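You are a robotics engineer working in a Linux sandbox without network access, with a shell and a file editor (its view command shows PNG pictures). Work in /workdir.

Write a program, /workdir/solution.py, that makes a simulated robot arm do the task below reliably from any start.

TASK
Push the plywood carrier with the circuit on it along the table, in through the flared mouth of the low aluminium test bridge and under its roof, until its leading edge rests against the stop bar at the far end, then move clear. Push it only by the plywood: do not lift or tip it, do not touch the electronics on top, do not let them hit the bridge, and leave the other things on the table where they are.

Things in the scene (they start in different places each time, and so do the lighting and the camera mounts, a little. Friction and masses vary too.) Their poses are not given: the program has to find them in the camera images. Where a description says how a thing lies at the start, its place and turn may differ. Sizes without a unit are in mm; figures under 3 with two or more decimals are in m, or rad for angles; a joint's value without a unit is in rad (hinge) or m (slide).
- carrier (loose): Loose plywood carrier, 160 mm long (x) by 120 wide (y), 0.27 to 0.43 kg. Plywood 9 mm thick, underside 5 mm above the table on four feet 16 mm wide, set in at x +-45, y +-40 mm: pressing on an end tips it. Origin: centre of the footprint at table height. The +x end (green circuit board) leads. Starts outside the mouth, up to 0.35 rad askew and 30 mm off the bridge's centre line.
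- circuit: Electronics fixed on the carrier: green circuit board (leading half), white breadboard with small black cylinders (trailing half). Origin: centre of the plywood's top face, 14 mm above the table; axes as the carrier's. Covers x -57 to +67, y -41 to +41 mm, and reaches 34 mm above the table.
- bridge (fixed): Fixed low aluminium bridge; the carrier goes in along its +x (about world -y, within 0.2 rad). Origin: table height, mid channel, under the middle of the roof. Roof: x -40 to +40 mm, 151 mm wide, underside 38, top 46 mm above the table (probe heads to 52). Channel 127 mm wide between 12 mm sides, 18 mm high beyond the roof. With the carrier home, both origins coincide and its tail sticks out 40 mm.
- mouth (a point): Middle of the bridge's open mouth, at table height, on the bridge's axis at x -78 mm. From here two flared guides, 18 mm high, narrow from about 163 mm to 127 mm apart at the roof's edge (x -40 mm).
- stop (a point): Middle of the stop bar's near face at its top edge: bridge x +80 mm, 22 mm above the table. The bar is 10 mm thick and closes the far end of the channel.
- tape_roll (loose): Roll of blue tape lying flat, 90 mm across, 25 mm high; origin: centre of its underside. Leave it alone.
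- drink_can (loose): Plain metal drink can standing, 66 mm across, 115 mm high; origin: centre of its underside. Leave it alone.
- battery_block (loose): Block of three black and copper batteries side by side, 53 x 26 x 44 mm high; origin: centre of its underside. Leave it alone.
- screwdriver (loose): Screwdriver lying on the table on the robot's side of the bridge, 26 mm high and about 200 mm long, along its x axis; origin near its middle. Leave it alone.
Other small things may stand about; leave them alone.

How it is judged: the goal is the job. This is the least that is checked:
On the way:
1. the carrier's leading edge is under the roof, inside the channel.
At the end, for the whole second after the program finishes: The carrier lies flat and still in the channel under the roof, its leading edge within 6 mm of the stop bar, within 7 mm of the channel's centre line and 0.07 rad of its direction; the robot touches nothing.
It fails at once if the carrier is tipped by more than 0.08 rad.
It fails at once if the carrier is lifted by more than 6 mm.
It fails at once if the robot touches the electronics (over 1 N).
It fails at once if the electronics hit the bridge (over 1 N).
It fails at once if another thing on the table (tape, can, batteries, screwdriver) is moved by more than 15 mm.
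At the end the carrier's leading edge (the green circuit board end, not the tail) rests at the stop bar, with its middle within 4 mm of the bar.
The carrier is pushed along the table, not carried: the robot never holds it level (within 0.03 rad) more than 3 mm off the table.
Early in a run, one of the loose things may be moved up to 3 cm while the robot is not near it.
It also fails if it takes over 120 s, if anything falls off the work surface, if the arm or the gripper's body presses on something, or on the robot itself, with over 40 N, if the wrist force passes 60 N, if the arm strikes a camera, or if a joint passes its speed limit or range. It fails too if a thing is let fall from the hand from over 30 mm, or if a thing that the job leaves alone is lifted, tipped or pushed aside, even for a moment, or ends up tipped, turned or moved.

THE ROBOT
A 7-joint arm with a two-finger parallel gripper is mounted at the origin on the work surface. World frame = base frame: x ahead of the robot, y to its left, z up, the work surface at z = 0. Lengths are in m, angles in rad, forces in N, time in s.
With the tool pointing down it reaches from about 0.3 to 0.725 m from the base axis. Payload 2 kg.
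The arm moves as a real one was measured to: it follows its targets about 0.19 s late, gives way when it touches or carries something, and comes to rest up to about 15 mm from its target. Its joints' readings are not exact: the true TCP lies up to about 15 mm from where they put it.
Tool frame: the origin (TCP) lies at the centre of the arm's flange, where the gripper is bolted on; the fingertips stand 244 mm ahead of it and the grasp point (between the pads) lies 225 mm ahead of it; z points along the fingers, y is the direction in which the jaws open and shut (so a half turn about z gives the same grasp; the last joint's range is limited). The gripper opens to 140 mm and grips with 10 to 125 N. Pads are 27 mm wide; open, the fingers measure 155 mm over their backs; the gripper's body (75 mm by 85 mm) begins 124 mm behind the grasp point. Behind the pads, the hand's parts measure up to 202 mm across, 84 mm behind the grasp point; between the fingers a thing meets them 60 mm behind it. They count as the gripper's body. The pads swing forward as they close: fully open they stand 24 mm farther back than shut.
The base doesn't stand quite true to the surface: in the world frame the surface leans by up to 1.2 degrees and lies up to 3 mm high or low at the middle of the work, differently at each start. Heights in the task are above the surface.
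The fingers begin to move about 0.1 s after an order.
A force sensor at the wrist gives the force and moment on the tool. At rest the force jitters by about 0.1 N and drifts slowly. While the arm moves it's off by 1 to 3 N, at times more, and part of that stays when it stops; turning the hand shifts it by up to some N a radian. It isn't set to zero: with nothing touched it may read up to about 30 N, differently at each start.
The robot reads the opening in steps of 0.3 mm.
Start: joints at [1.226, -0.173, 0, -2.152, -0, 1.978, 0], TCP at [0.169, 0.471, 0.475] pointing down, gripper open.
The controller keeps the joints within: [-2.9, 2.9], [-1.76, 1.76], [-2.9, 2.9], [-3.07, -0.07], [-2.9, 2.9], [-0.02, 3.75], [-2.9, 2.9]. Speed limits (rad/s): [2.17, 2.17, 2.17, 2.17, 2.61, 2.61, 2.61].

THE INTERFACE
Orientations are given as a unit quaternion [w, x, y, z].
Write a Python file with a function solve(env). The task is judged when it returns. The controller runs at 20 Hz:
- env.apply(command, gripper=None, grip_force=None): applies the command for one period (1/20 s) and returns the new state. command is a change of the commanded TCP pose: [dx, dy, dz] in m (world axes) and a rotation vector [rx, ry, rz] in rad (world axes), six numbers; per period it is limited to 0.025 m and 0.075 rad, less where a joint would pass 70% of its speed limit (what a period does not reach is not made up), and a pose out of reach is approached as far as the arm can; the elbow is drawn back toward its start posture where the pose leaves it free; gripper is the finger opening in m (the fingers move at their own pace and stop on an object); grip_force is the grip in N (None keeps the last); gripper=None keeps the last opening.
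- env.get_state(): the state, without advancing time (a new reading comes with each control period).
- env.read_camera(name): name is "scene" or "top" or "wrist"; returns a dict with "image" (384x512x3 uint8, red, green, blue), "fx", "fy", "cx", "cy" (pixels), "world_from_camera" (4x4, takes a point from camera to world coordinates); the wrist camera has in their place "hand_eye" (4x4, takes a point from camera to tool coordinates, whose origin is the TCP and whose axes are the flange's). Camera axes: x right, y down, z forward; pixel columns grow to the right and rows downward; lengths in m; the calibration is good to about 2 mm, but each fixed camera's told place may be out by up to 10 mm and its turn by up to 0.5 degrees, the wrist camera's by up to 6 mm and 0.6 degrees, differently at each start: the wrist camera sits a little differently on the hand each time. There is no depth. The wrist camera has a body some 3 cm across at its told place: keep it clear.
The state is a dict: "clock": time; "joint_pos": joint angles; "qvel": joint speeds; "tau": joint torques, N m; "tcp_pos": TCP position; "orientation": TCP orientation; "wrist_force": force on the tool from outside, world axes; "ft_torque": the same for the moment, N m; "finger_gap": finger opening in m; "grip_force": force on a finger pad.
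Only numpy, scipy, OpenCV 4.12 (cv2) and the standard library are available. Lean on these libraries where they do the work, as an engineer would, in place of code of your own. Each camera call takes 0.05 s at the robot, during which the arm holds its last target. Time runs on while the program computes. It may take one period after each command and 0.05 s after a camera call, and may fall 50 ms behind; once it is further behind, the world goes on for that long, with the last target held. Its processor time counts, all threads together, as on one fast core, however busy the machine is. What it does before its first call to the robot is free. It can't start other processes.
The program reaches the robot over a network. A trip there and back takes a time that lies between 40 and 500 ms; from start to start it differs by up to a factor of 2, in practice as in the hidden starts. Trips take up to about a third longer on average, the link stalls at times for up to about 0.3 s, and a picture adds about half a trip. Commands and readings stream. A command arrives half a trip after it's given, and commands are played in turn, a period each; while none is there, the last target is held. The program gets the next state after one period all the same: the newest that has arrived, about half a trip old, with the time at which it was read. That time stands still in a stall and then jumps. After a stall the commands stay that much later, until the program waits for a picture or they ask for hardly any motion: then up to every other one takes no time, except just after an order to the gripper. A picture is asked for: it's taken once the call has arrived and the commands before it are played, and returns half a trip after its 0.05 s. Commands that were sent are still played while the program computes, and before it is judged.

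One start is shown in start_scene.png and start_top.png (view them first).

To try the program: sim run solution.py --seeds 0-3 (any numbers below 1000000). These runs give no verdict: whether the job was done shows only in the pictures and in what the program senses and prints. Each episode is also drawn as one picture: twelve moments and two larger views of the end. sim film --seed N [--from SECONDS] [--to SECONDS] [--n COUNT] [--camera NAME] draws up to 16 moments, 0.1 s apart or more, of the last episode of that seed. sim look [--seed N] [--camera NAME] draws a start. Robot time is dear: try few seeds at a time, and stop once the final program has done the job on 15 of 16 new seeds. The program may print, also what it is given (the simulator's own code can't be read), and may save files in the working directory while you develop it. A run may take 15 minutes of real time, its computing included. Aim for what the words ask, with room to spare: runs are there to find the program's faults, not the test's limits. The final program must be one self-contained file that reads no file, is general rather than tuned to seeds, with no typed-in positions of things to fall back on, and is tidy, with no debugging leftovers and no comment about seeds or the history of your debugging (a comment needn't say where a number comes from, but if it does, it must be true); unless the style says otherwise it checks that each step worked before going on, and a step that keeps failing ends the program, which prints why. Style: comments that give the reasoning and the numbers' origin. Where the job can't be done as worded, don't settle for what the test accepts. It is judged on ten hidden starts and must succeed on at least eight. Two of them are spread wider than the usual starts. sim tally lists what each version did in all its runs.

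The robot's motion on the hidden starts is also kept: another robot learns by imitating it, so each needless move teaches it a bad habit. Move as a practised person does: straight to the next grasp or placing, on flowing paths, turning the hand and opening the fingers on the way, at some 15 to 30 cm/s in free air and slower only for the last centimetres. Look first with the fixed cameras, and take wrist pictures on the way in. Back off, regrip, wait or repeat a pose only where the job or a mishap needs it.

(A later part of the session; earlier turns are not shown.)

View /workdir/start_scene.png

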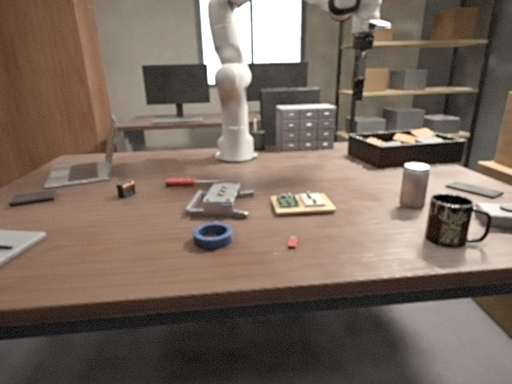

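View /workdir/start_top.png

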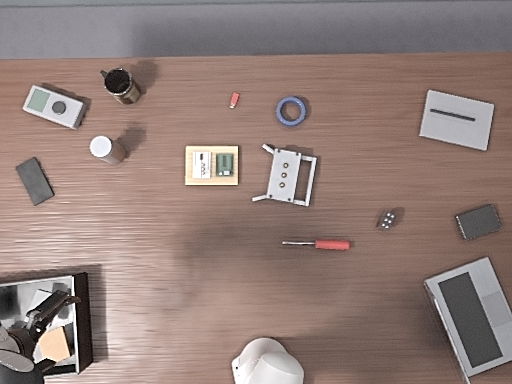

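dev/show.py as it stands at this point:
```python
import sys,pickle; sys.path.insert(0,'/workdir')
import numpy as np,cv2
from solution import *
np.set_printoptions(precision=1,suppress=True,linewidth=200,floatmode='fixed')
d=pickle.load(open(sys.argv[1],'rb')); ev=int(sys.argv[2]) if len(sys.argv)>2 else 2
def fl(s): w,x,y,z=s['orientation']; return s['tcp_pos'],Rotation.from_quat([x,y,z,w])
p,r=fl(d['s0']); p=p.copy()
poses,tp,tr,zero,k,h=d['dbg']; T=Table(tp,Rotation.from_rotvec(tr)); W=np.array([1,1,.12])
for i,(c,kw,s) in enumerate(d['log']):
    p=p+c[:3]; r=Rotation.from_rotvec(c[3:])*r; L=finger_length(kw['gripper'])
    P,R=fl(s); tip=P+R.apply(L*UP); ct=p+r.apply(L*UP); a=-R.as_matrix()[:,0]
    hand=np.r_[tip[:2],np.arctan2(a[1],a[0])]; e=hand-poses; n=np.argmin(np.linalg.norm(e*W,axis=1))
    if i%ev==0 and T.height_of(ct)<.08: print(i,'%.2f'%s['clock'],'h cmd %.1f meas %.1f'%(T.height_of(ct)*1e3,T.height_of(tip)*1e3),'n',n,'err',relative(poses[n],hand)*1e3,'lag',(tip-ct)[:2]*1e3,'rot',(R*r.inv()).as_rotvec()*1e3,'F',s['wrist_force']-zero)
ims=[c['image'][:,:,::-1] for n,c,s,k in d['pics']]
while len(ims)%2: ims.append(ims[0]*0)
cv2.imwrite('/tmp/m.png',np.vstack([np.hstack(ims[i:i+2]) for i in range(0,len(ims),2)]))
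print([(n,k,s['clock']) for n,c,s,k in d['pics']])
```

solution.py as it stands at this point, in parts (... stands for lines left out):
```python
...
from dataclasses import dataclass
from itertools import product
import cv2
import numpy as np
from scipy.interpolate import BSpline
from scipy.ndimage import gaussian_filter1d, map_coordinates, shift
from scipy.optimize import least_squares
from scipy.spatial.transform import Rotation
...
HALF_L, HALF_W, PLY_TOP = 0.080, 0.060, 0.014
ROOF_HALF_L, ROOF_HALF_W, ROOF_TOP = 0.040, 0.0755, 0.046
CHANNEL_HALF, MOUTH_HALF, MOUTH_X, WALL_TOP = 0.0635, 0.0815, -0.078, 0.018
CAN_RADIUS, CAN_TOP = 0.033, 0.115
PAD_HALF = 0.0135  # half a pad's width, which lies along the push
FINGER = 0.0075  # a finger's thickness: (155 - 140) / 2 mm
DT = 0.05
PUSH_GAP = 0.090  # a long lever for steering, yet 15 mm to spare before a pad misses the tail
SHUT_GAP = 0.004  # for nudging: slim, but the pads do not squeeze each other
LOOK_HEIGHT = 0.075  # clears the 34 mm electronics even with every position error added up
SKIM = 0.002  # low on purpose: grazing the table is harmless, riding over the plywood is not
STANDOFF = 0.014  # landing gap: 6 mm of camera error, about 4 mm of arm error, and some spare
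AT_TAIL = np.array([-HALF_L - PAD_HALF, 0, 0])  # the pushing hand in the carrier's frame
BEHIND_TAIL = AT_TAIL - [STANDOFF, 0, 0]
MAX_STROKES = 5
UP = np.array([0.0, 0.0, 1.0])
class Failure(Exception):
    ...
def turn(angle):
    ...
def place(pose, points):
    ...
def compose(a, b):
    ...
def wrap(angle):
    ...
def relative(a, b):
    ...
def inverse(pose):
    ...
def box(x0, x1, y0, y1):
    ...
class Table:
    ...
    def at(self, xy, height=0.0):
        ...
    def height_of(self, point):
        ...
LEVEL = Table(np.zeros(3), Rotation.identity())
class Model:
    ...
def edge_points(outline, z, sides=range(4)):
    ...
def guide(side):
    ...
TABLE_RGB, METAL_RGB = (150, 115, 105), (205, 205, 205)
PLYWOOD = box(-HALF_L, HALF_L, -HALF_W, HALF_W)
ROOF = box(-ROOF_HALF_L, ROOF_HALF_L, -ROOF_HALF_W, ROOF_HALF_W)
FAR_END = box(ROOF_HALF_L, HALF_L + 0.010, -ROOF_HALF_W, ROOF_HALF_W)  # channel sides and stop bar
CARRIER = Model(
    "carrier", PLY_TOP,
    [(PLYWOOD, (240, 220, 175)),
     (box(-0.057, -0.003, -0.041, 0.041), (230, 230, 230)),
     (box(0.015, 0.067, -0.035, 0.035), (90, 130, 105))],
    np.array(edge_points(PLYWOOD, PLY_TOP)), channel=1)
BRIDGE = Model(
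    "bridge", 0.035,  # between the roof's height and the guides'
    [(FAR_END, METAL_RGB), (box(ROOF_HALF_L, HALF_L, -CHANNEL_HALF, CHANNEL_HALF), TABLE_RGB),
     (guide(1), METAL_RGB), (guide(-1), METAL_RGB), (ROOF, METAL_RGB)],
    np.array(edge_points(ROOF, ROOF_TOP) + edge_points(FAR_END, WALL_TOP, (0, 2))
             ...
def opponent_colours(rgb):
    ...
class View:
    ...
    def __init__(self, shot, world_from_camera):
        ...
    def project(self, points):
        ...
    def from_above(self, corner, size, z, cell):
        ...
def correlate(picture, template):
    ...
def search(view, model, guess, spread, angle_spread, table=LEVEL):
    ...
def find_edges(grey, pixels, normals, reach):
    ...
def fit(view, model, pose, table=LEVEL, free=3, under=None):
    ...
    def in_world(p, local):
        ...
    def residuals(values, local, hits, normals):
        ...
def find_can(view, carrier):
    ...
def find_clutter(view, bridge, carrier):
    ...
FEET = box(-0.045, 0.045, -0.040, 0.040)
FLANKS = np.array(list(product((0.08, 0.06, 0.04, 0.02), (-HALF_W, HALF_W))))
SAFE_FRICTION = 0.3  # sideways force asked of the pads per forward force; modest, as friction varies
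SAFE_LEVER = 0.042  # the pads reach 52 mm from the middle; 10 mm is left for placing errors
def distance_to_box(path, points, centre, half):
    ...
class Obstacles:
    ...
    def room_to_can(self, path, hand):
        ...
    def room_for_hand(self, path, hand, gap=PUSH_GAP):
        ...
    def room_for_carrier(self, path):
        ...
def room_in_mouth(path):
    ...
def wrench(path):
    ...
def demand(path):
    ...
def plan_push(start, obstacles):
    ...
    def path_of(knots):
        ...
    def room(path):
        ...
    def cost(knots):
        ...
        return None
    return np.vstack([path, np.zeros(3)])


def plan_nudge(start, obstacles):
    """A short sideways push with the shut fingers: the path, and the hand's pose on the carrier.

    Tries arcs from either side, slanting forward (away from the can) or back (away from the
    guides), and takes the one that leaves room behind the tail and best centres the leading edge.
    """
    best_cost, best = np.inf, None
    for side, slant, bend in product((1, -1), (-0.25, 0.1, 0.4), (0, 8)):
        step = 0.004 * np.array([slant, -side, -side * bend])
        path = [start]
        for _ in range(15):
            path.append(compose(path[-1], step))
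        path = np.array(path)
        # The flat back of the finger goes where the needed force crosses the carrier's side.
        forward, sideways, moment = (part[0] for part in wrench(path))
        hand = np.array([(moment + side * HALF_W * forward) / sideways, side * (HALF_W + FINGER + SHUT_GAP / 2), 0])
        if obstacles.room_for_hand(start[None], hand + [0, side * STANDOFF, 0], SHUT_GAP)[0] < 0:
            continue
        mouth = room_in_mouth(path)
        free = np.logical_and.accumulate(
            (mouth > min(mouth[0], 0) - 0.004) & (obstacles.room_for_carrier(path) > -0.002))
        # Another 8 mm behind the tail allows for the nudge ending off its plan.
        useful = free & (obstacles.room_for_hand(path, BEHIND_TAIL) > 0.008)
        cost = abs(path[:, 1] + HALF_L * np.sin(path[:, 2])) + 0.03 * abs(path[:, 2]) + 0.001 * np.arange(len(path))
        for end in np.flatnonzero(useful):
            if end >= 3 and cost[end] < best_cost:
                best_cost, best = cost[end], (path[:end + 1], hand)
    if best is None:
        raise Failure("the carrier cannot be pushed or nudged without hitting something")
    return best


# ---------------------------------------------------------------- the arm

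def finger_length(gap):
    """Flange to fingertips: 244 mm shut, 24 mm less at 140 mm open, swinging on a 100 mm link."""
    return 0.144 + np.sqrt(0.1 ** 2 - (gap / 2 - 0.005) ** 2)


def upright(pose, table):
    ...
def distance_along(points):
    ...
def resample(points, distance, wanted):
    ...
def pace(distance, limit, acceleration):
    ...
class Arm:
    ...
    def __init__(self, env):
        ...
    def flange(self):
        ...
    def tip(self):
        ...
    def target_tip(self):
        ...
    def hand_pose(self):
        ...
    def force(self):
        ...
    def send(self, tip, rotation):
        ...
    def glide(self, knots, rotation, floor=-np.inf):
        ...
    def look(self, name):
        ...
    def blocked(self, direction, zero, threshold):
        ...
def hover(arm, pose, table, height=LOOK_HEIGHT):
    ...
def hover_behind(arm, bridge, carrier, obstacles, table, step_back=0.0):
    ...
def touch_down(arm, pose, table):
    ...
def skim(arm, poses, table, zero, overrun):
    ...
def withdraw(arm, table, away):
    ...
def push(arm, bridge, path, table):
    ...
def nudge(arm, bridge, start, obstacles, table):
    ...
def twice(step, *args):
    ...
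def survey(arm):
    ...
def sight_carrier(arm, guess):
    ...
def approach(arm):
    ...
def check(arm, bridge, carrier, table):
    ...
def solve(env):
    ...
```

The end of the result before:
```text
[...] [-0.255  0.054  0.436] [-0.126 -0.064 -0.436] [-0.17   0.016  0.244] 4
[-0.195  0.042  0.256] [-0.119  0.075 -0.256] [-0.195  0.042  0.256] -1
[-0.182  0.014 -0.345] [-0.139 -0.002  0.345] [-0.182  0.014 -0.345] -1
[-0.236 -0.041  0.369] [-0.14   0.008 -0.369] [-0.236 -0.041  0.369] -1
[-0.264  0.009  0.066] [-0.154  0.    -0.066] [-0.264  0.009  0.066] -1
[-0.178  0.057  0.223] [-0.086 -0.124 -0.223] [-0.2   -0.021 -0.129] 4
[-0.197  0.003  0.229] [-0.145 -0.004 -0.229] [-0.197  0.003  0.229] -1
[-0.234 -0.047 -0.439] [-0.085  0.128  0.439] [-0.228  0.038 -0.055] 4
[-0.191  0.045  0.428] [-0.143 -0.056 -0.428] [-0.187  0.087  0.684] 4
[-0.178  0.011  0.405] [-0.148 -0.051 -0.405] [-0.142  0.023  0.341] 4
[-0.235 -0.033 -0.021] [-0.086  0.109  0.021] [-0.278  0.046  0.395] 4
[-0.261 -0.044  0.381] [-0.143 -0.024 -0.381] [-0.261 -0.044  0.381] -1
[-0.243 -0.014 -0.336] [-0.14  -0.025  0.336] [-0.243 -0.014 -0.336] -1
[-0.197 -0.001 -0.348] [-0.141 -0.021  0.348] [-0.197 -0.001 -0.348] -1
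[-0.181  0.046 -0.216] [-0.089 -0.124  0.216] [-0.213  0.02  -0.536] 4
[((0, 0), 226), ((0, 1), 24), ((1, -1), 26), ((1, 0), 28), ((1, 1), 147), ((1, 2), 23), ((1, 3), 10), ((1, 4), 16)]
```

```bash
cd /workdir; python3 - <<'E'
s=open('solution.py').read()
a=s.index('    Tries arcs from either side'); b=s.index('# ---------------------------------------------------------------- the arm')
s=s[:a]+'''    Tries arcs of 12 to 60 mm from either side, slanting forward (away from the can) or back (away
    from the guides). They are ranked by the room left behind the tail, then by how well the
    leading edge is centred; the first after which a push can be planned is taken.
    """
    options = []
    for side, slant, bend in product((1, -1), (-0.25, 0.1, 0.4), (0, 8)):
        step = 0.004 * np.array([slant, -side, -side * bend])
        path = [start]
        for _ in range(15):
            path.append(compose(path[-1], step))
        path = np.array(path)
        # The flat back of the finger goes where the needed force crosses the carrier's side.
        forward, sideways, moment = (part[0] for part in wrench(path))
        hand = np.array([(moment + side * HALF_W * forward) / sideways, side * (HALF_W + FINGER + SHUT_GAP / 2), 0])
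        if obstacles.room_for_hand(start[None], hand + [0, side * STANDOFF, 0], SHUT_GAP)[0] < 0:
            continue
        mouth = room_in_mouth(path)
        free = np.logical_and.accumulate(
            (mouth > min(mouth[0], 0) - 0.004) & (obstacles.room_for_carrier(path) > -0.002))
        # Another 8 mm behind the tail allows for the nudge ending off its plan.
        cramped = np.maximum(0.008 - obstacles.room_for_hand(path, BEHIND_TAIL), 0)
        cost = 8 * cramped + abs(path[:, 1] + HALF_L * np.sin(path[:, 2])) + 0.03 * abs(path[:, 2])
        options += [(cost[end] + 0.001 * end, path[:end + 1], hand) for end in range(3, 16, 2) if free[end]]
    if not options:
        raise Failure("the carrier cannot be pushed or nudged without hitting something")
    ranked = [option[1:] for option in sorted(options, key=lambda option: option[0])]
    # Only a dozen are planned through, since the clock runs meanwhile.
    return next((option for option in ranked[:12] if plan_push(option[0][-1], obstacles) is not None), ranked[0])


'''+s[b:]
open('solution.py','w').write(s)
E
OMP_NUM_THREADS=1 python3 dev/t7.py | tail -22; sim run dev/rec.py --seeds 59,79,55
```

```text
42 [-0.265  0.03   0.195] [0.027] [0.027] True 0.16
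49 [-0.221 -0.029  0.346] [0.048] [0.048] True 0.16
50 [-0.256  0.009  0.042] [0.032] [0.032] True 0.16
55 [-0.231  0.014  0.32 ] [0.006] [0.006] True 0.16
59 [-0.263 -0.02   0.333] [-0.013] [-0.013] False 0.17
    [-0.241 -0.052  0.045] 10 [-0.01  0.07  0.  ] True
62 [-0.218  0.027  0.259] [0.026] [0.026] True 0.16
63 [-0.259 -0.02  -0.145] [0.007] [0.007] True 0.15
64 [-0.212 -0.025  0.091] [0.037] [0.037] True 0.15
76 [-0.266 -0.012  0.322] [0.023] [0.023] True 0.18
79 [-0.264 -0.023 -0.086] [-0.01] [-0.01] False 0.18
    [-0.255 -0.003  0.074] 6 [-0.01 -0.07  0.  ] True
[-0.176  0.005  0.326] [-0.089 -0.107 -0.326] [-0.191 -0.059  0.006] 4
[-0.192 -0.037 -0.44 ] [-0.121  0.089  0.44 ] [-0.227  0.007  0.04 ] 4
[-0.167  0.038  0.429] [-0.142 -0.05  -0.429] [-0.133  0.045  0.429] 4
[-0.186 -0.063  0.15 ] [-0.102  0.127 -0.15 ] [-0.25  0.01  0.63] 4
[-0.255  0.054  0.436] [-0.126 -0.064 -0.436] [-0.167 -0.006  0.084] 4
[-0.178  0.057  0.223] [-0.086 -0.124 -0.223] [-0.2   -0.021 -0.129] 4
[-0.234 -0.047 -0.439] [-0.085  0.128  0.439] [-0.227  0.018 -0.119] 4
[-0.191  0.045  0.428] [-0.143 -0.056 -0.428] [-0.119 -0.027  0.524] 4
[-0.181  0.046 -0.216] [-0.089 -0.124  0.216] [-0.192  0.041 -0.44 ] 4
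[((0, 0), 226), ((0, 1), 24), ((1, 0), 28), ((1, 1), 177), ((1, 2), 28), ((1, 3), 8), ((1, 4), 9)]
seed 59: ran (27.05 s, 0.09 s of it while the program computed)
  peaks (forces smoothed over 0.04 s; joint_speed as a share of its limit): {'wrist_N': 22.83, 'joint_speed': 0.51}
  printed:
      fit bridge [ 0.6374  0.0291 -1.6222] 0.0
      fit carrier [ 0.6295  0.2858 -1.2901] 0.0
      fit carrier [ 0.6296  0.2858 -1.2893] 0.0
      fit carrier [ 0.6442  0.2886 -1.293 ] 0.0029
      plan [-0.256  -0.021   0.3329] None can [-0.014] clutter 0
      plan [-0.2346 -0.0532  0.0449] (np.float64(0.75), np.float64(-0.0004)) can [0.007] clutter 0
      nudge to [-0.2346 -0.0532  0.0449] 10 [-0.0103  0.0695  0.    ]
      touch 6.30 s h -0.0046 [-0.0006 -0.0039 -0.0013]
      skim end 8.35 s [-0.0081  0.0076  0.0382] [ 2.   0.2 -0.6] h 0.0014
      fit carrier [ 0.6019  0.2762 -1.5488] 0.0073
    Carrier 241.3 mm from the stop, -62.5 mm off centre, 0.077 rad askew.
      plan [-0.2413 -0.0625  0.077 ] None can [-0.001] clutter 0
      plan [-0.2245 -0.0091  0.077 ] (np.float64(0.08), np.float64(-0.0)) can [0.02] clutter 0
      nudge to [-0.2245 -0.0091  0.077 ] 14 [-0.024  -0.0695  0.    ]
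      touch 13.22 s h 0.0026 [-0.0014 -0.0037 -0.0107]
      skim end 15.22 s [-0.0042 -0.0094 -0.0034] [-2.7  1.1  2. ] h 0.0050
      fit carrier [ 0.6743  0.2679 -1.5558] 0.002
    Carrier 236.9 mm from the stop, 10.2 mm off centre, 0.070 rad askew.
      plan [-0.2369  0.0102  0.0701] (np.float64(0.27), np.float64(-0.0001)) can [0.009] clutter 0
      touch 19.62 s h -0.0022 [ 0.0079 -0.0026  0.0147]
      skim end 23.21 s [-0.1102 -0.0107  0.0185] [-5.3 14.8 -0.3] h 0.0019
    Looking again: the carrier's outline does not match the picture.
    Giving up: the carrier's outline does not match the picture.
    dev/r_366586.pkl
seed 79: ran (26.0 s, 0.17 s of it while the program computed)
  peaks (forces smoothed over 0.04 s; joint_speed as a share of its limit): {'wrist_N': 11.09, 'joint_speed': 0.5}
  printed:
      fit bridge [ 0.5607 -0.0287 -1.7586] 0.0
      fit carrier [ 0.587   0.2336 -1.844 ] 0.0
      fit carrier [ 0.587   0.2336 -1.8446] 0.0
      fit carrier [ 0.6088  0.2296 -1.8546] 0.0009
      plan [-0.2626 -0.0232 -0.086 ] None can [-0.009] clutter 0
      plan [-0.2542 -0.0034  0.074 ] (np.float64(0.04), np.float64(0.0004)) can [0.008] clutter 0
      nudge to [-0.2542 -0.0034  0.074 ] 6 [-0.0103 -0.0695  0.    ]
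      touch 5.42 s h 0.0032 [ 0.0019 -0.0017  0.0085]
      skim end 7.03 s [-0.003  -0.0055 -0.0304] [-2.4  1.2  1.1] h 0.0037
      fit carrier [ 0.6431  0.2206 -1.7344] -0.001
    Carrier 260.5 mm from the stop, 12.2 mm off centre, 0.034 rad askew.
      plan [-0.2605  0.0122  0.0342] None can [-0.] clutter 0
      plan [-0.2518 -0.0075  0.0342] (np.float64(0.06), np.float64(-0.0)) can [0.008] clutter 0
      nudge to [-0.2518 -0.0075  0.0342] 6 [-0.024   0.0695  0.    ]
      touch 12.17 s h -0.0049 [ 0.0051 -0.0009 -0.0021]
      skim end 13.57 s [-0.003   0.0057  0.006 ] [ 1.1 -0.1 -0.6] h 0.0012
      fit carrier [ 0.6167  0.2186 -1.7386] 0.0046
    Carrier 253.3 mm from the stop, -13.3 mm off centre, 0.030 rad askew.
      plan [-0.2533 -0.0133  0.03  ] (np.float64(0.14), np.float64(-0.0)) can [0.006] clutter 0
      touch 17.68 s h -0.0004 [ 0.0002 -0.0027  0.0087]
      skim end 23.12 s [-0.0026 -0.0017 -0.0029] [-0.9  7.3  0.9] h 0.0022
      fit bridge [ 0.576  -0.0356 -1.7644] 0.0165
      fit carrier [ 0.5786 -0.0354 -1.7809] 0.0165
    Carrier 0.8 mm from the stop, 2.5 mm off centre, -0.016 rad askew.
    dev/r_370023.pkl
seed 55: ran (13.88 s, 0.06 s of it while the program computed)
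  peaks (forces smoothed over 0.04 s; joint_speed as a share of its limit): {'wrist_N': 12.0, 'joint_speed': 0.45}
  printed:
      fit bridge [ 0.4848 -0.0025 -1.6842] 0.0
      fit carrier [ 0.5258  0.2288 -1.3694] 0.0
      fit carrier [ 0.5255  0.229  -1.3706] 0.0
      fit carrier [ 0.5514  0.2243 -1.3645] 0.0099
      plan [-0.2345  0.0143  0.3136] (np.float64(0.69), np.float64(-0.0002)) can [0.01] clutter 0
      touch 4.79 s h -0.0068 [ 0.0031 -0.0011 -0.0072]
      skim end 10.76 s [-0.0076  0.0003 -0.0087] [-0.   7.5  3.1] h 0.0063
      fit bridge [ 0.5063 -0.0126 -1.676 ] 0.0229
      fit carrier [ 0.5091 -0.0118 -1.6846] 0.0229
    Carrier 1.1 mm from the stop, 2.6 mm off centre, -0.009 rad askew.
    dev/r_381768.pkl
seed 55 drawn, picture: /workdir/pics/film_13_55.png
seed 59 drawn, picture: /workdir/pics/film_13_59.png
seed 79 drawn, picture: /workdir/pics/film_13_79.png
3 run
```

View /workdir/pics/film_13_59.png

```bash
cd /workdir; python3 dev/show.py dev/r_366586.pkl 4 | tail -42; python3 - <<'E'
import pickle,cv2,numpy as np
ims=[]
for f,ks in(('366586',range(2,7)),('370023',range(2,6))):
    d=pickle.load(open(f'/workdir/dev/r_{f}.pkl','rb')); ims+=[d['pics'][k][1]['image'][:,:,::-1] for k in ks]
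cv2.imwrite('/tmp/m.png',np.vstack([np.hstack(ims[i:i+3]) for i in (0,3,6)]))
E
```

View /tmp/m.png

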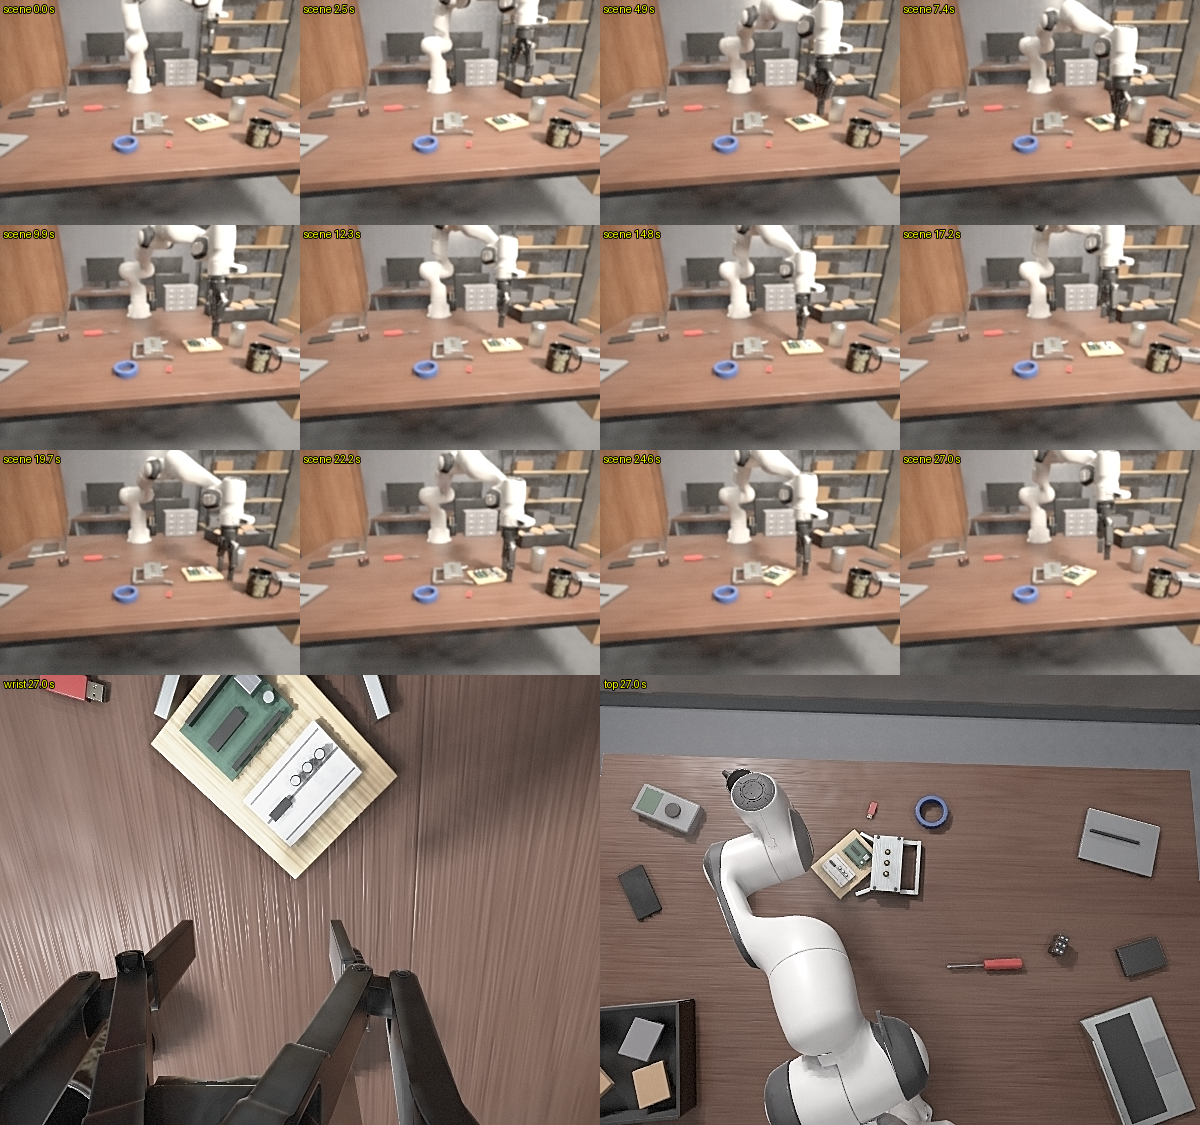

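```text
244 14.18 h cmd 7.2 meas 11.3 n 26 err [ -32.9 -131.8   79.3] lag [-28.4  11.1] rot [ 13.2  -8.2 -17.3] F [-0.5 -1.4  0.3]
248 14.38 h cmd 6.3 meas 10.9 n 26 err [ -30.4 -123.5   82.6] lag [-28.1  11.0] rot [ 11.6  -8.0 -15.6] F [-2.8  0.5  1.2]
252 14.57 h cmd 5.5 meas 10.6 n 26 err [ -28.4 -115.5   86.7] lag [-26.0  10.5] rot [  9.9  -7.1 -11.6] F [-2.6 -1.0  0.3]
256 14.78 h cmd 4.8 meas 10.2 n 26 err [ -25.0 -105.5   88.8] lag [-20.9   8.2] rot [ 8.9 -7.7 -9.0] F [-2.4  0.6  2.5]
260 14.96 h cmd 4.1 meas 10.0 n 26 err [-23.3 -99.5  89.8] lag [-18.8   7.4] rot [ 7.9 -7.5 -7.3] F [-3.4  0.6  2.6]
264 15.16 h cmd 3.5 meas 9.8 n 26 err [-22.0 -94.5  90.1] lag [-17.7   7.2] rot [ 7.0 -7.0 -6.3] F [-2.9  0.3  3.5]
268 15.36 h cmd 4.1 meas 9.6 n 26 err [-21.0 -90.5  89.9] lag [-5.8  4.7] rot [ 6.5 -6.8 -6.4] F [-3.6  0.3  3.0]
272 15.57 h cmd 7.6 meas 9.5 n 26 err [-20.0 -86.8  89.7] lag [20.3 -0.5] rot [ 6.0 -6.8 -6.7] F [-3.9  0.6  3.7]
276 15.78 h cmd 23.6 meas 9.0 n 26 err [-19.4 -85.0  89.2] lag [28.3 -2.3] rot [ 5.8 -6.7 -7.2] F [-1.8 -0.7  1.7]
280 15.97 h cmd 61.5 meas 4.6 n 27 err [-22.7 -91.1  85.4] lag [21.7 -3.5] rot [ 0.6  3.9 -3.9] F [ 0.4 -0.3 -0.5]
316 18.27 h cmd 46.6 meas 139.3 n 1 err [ 11.6 -16.2  20.8] lag [-15.5 -25.5] rot [-32.9 -15.7  18.5] F [-0.3 -0.9  1.6]
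320 18.46 h cmd 19.2 meas 120.2 n 1 err [  4.5 -13.1  20.9] lag [-12.8 -18.7] rot [-38.9  -5.0  19.2] F [-1.3 -0.9  1.7]
324 18.67 h cmd 8.3 meas 71.0 n 1 err [-3.5 -6.8 19.3] lag [ -6.6 -10.6] rot [-30.1  -0.6  17.6] F [-0.0  0.0  1.1]
328 18.88 h cmd 0.5 meas 26.8 n 1 err [-5.1 -4.0 16.3] lag [-3.9 -8.9] rot [-26.7   3.0  14.7] F [-0.7 -0.4  0.3]
332 19.07 h cmd -4.8 meas 10.0 n 1 err [-5.1 -3.7 15.3] lag [-3.5 -9.0] rot [-26.2   4.4  13.7] F [ 0.0 -1.1 -0.6]
336 19.27 h cmd -7.8 meas 6.3 n 1 err [-5.5 -3.3 15.0] lag [-3.1 -8.5] rot [-24.9   3.4  13.4] F [-0.0 -0.7  1.0]
340 19.48 h cmd -10.8 meas 0.9 n 1 err [-5.8 -3.0 14.9] lag [-2.9 -8.3] rot [-24.3   3.0  13.3] F [ 0.6 -0.5  0.6]
344 19.68 h cmd -9.3 meas 0.0 n 1 err [-6.1 -2.6 14.7] lag [-2.5 -6.3] rot [-21.5   2.1  13.1] F [-0.2 -1.2  4.4]
348 19.88 h cmd 2.4 meas -0.0 n 1 err [-6.1 -2.6 14.6] lag [-3.2  3.7] rot [-12.4   2.4  17.0] F [-0.2 -1.3  4.7]
352 20.07 h cmd 2.8 meas -0.1 n 1 err [-6.0 -2.6 14.6] lag [-7.1 12.5] rot [-13.9   3.0  55.0] F [-0.5 -1.1  5.6]
356 20.27 h cmd 3.2 meas 0.2 n 1 err [-4.8 -1.7 11.7] lag [-10.3  20.0] rot [-15.8   3.7  97.4] F [-0.8  0.0  0.4]
360 20.48 h cmd 3.6 meas 0.1 n 2 err [-0.8  0.3 19.2] lag [-8.6 21.0] rot [-15.3   4.1 121.0] F [ 0.4 -0.6  0.7]
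364 20.67 h cmd 4.0 meas -0.1 n 3 err [2.0 2.0 4.7] lag [-6.6 23.4] rot [ -6.0   6.5 121.6] F [ 0.1 -0.2  0.0]
368 20.87 h cmd 4.4 meas -0.2 n 5 err [-0.5  1.5  5.9] lag [-4.2 27.4] rot [  4.1   6.6 109.5] F [-0.4  0.3 -0.3]
372 21.07 h cmd 4.9 meas -0.3 n 7 err [-0.7  2.7  3.0] lag [ 0.9 29.3] rot [15.0  3.2 83.0] F [-1.1 -0.3 -0.2]
376 21.27 h cmd 5.3 meas -0.4 n 9 err [-0.1  3.1  2.9] lag [ 6.6 30.6] rot [13.0  2.5 43.1] F [ 0.5 -0.2  0.6]
380 21.45 h cmd 5.8 meas -0.4 n 11 err [0.3 2.6 5.6] lag [12.0 32.7] rot [ 7.7  4.6 -6.0] F [ 1.0 -0.1 -0.6]
384 21.68 h cmd 6.3 meas -0.4 n 13 err [1.9 1.6 8.0] lag [16.3 34.6] rot [  4.1   6.8 -56.8] F [ 0.4  0.2 -0.7]
388 21.88 h cmd 6.8 meas -0.2 n 16 err [-0.6  1.3  1.7] lag [19.1 38.4] rot [   6.5    5.7 -100.6] F [ 1.5  2.1 -0.4]
392 22.07 h cmd 7.0 meas -0.0 n 19 err [-1.2  2.0 -2.4] lag [18.5 43.5] rot [  6.5   6.6 -99.6] F [ 1.5 -0.3 -0.5]
396 22.27 h cmd 7.0 meas 0.2 n 22 err [ 0.4  2.5 -5.5] lag [14.5 47.4] rot [  5.0   8.5 -65.9] F [ 0.4  0.3 -0.3]
400 22.47 h cmd 7.0 meas 0.4 n 25 err [  3.1   2.5 -11.9] lag [10.3 50.2] rot [  4.3  11.0 -38.0] F [0.8 0.9 0.2]
404 22.67 h cmd 7.0 meas 0.5 n 29 err [  1.5   0.8 -22.3] lag [ 5.6 52.9] rot [  6.0  16.5 -28.6] F [-1.9  4.7 -1.6]
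408 22.87 h cmd 7.0 meas 0.9 n 30 err [ 1.3 -2.7 -3.5] lag [ 2.0 67.2] rot [14.6 13.7 -9.5] F [-2.8  8.8 -1.0]
412 23.07 h cmd 7.0 meas 1.4 n 32 err [-1.3 -7.1 10.4] lag [-3.1 79.4] rot [21.3 16.6  7.4] F [-4.2 12.8 -0.8]
416 23.27 h cmd 6.9 meas 2.1 n 33 err [  2.5 -12.3  21.5] lag [-9.4 80.1] rot [32.5 24.6 21.7] F [-6.2 15.3 -0.2]
420 23.48 h cmd 6.0 meas 2.7 n 33 err [ 11.3 -17.3  27.6] lag [-13.7  51.1] rot [43.0 34.7 28.1] F [-7.7 17.9 -0.8]
424 23.66 h cmd 4.3 meas 3.0 n 33 err [ 18.8 -22.0  29.3] lag [-16.3   0.9] rot [51.3 44.4 30.0] F [-10.2  19.9   0.9]
428 23.87 h cmd 5.3 meas 3.2 n 33 err [ 21.1 -24.2  28.6] lag [-16.6 -36.4] rot [52.1 47.7 29.4] F [-8.7 12.0  1.3]
432 24.08 h cmd 18.5 meas 3.5 n 33 err [ 18.9 -24.3  19.2] lag [-15.8 -46.5] rot [37.5 42.7 19.6] F [-2.2 -0.5 -0.7]
436 24.27 h cmd 55.1 meas 7.2 n 33 err [  0.2 -18.9  10.0] lag [ -9.4 -30.0] rot [21.9 20.7 10.0] F [ 0.4 -1.3  0.4]
[('top', 0, 0.3333), ('top', 42, 3.0167), ('wrist', 42, 3.5), ('wrist', 179, 10.8833), ('wrist', 305, 17.6667), ('wrist', 444, 25.1167), ('wrist', 444, 25.5917)]
```

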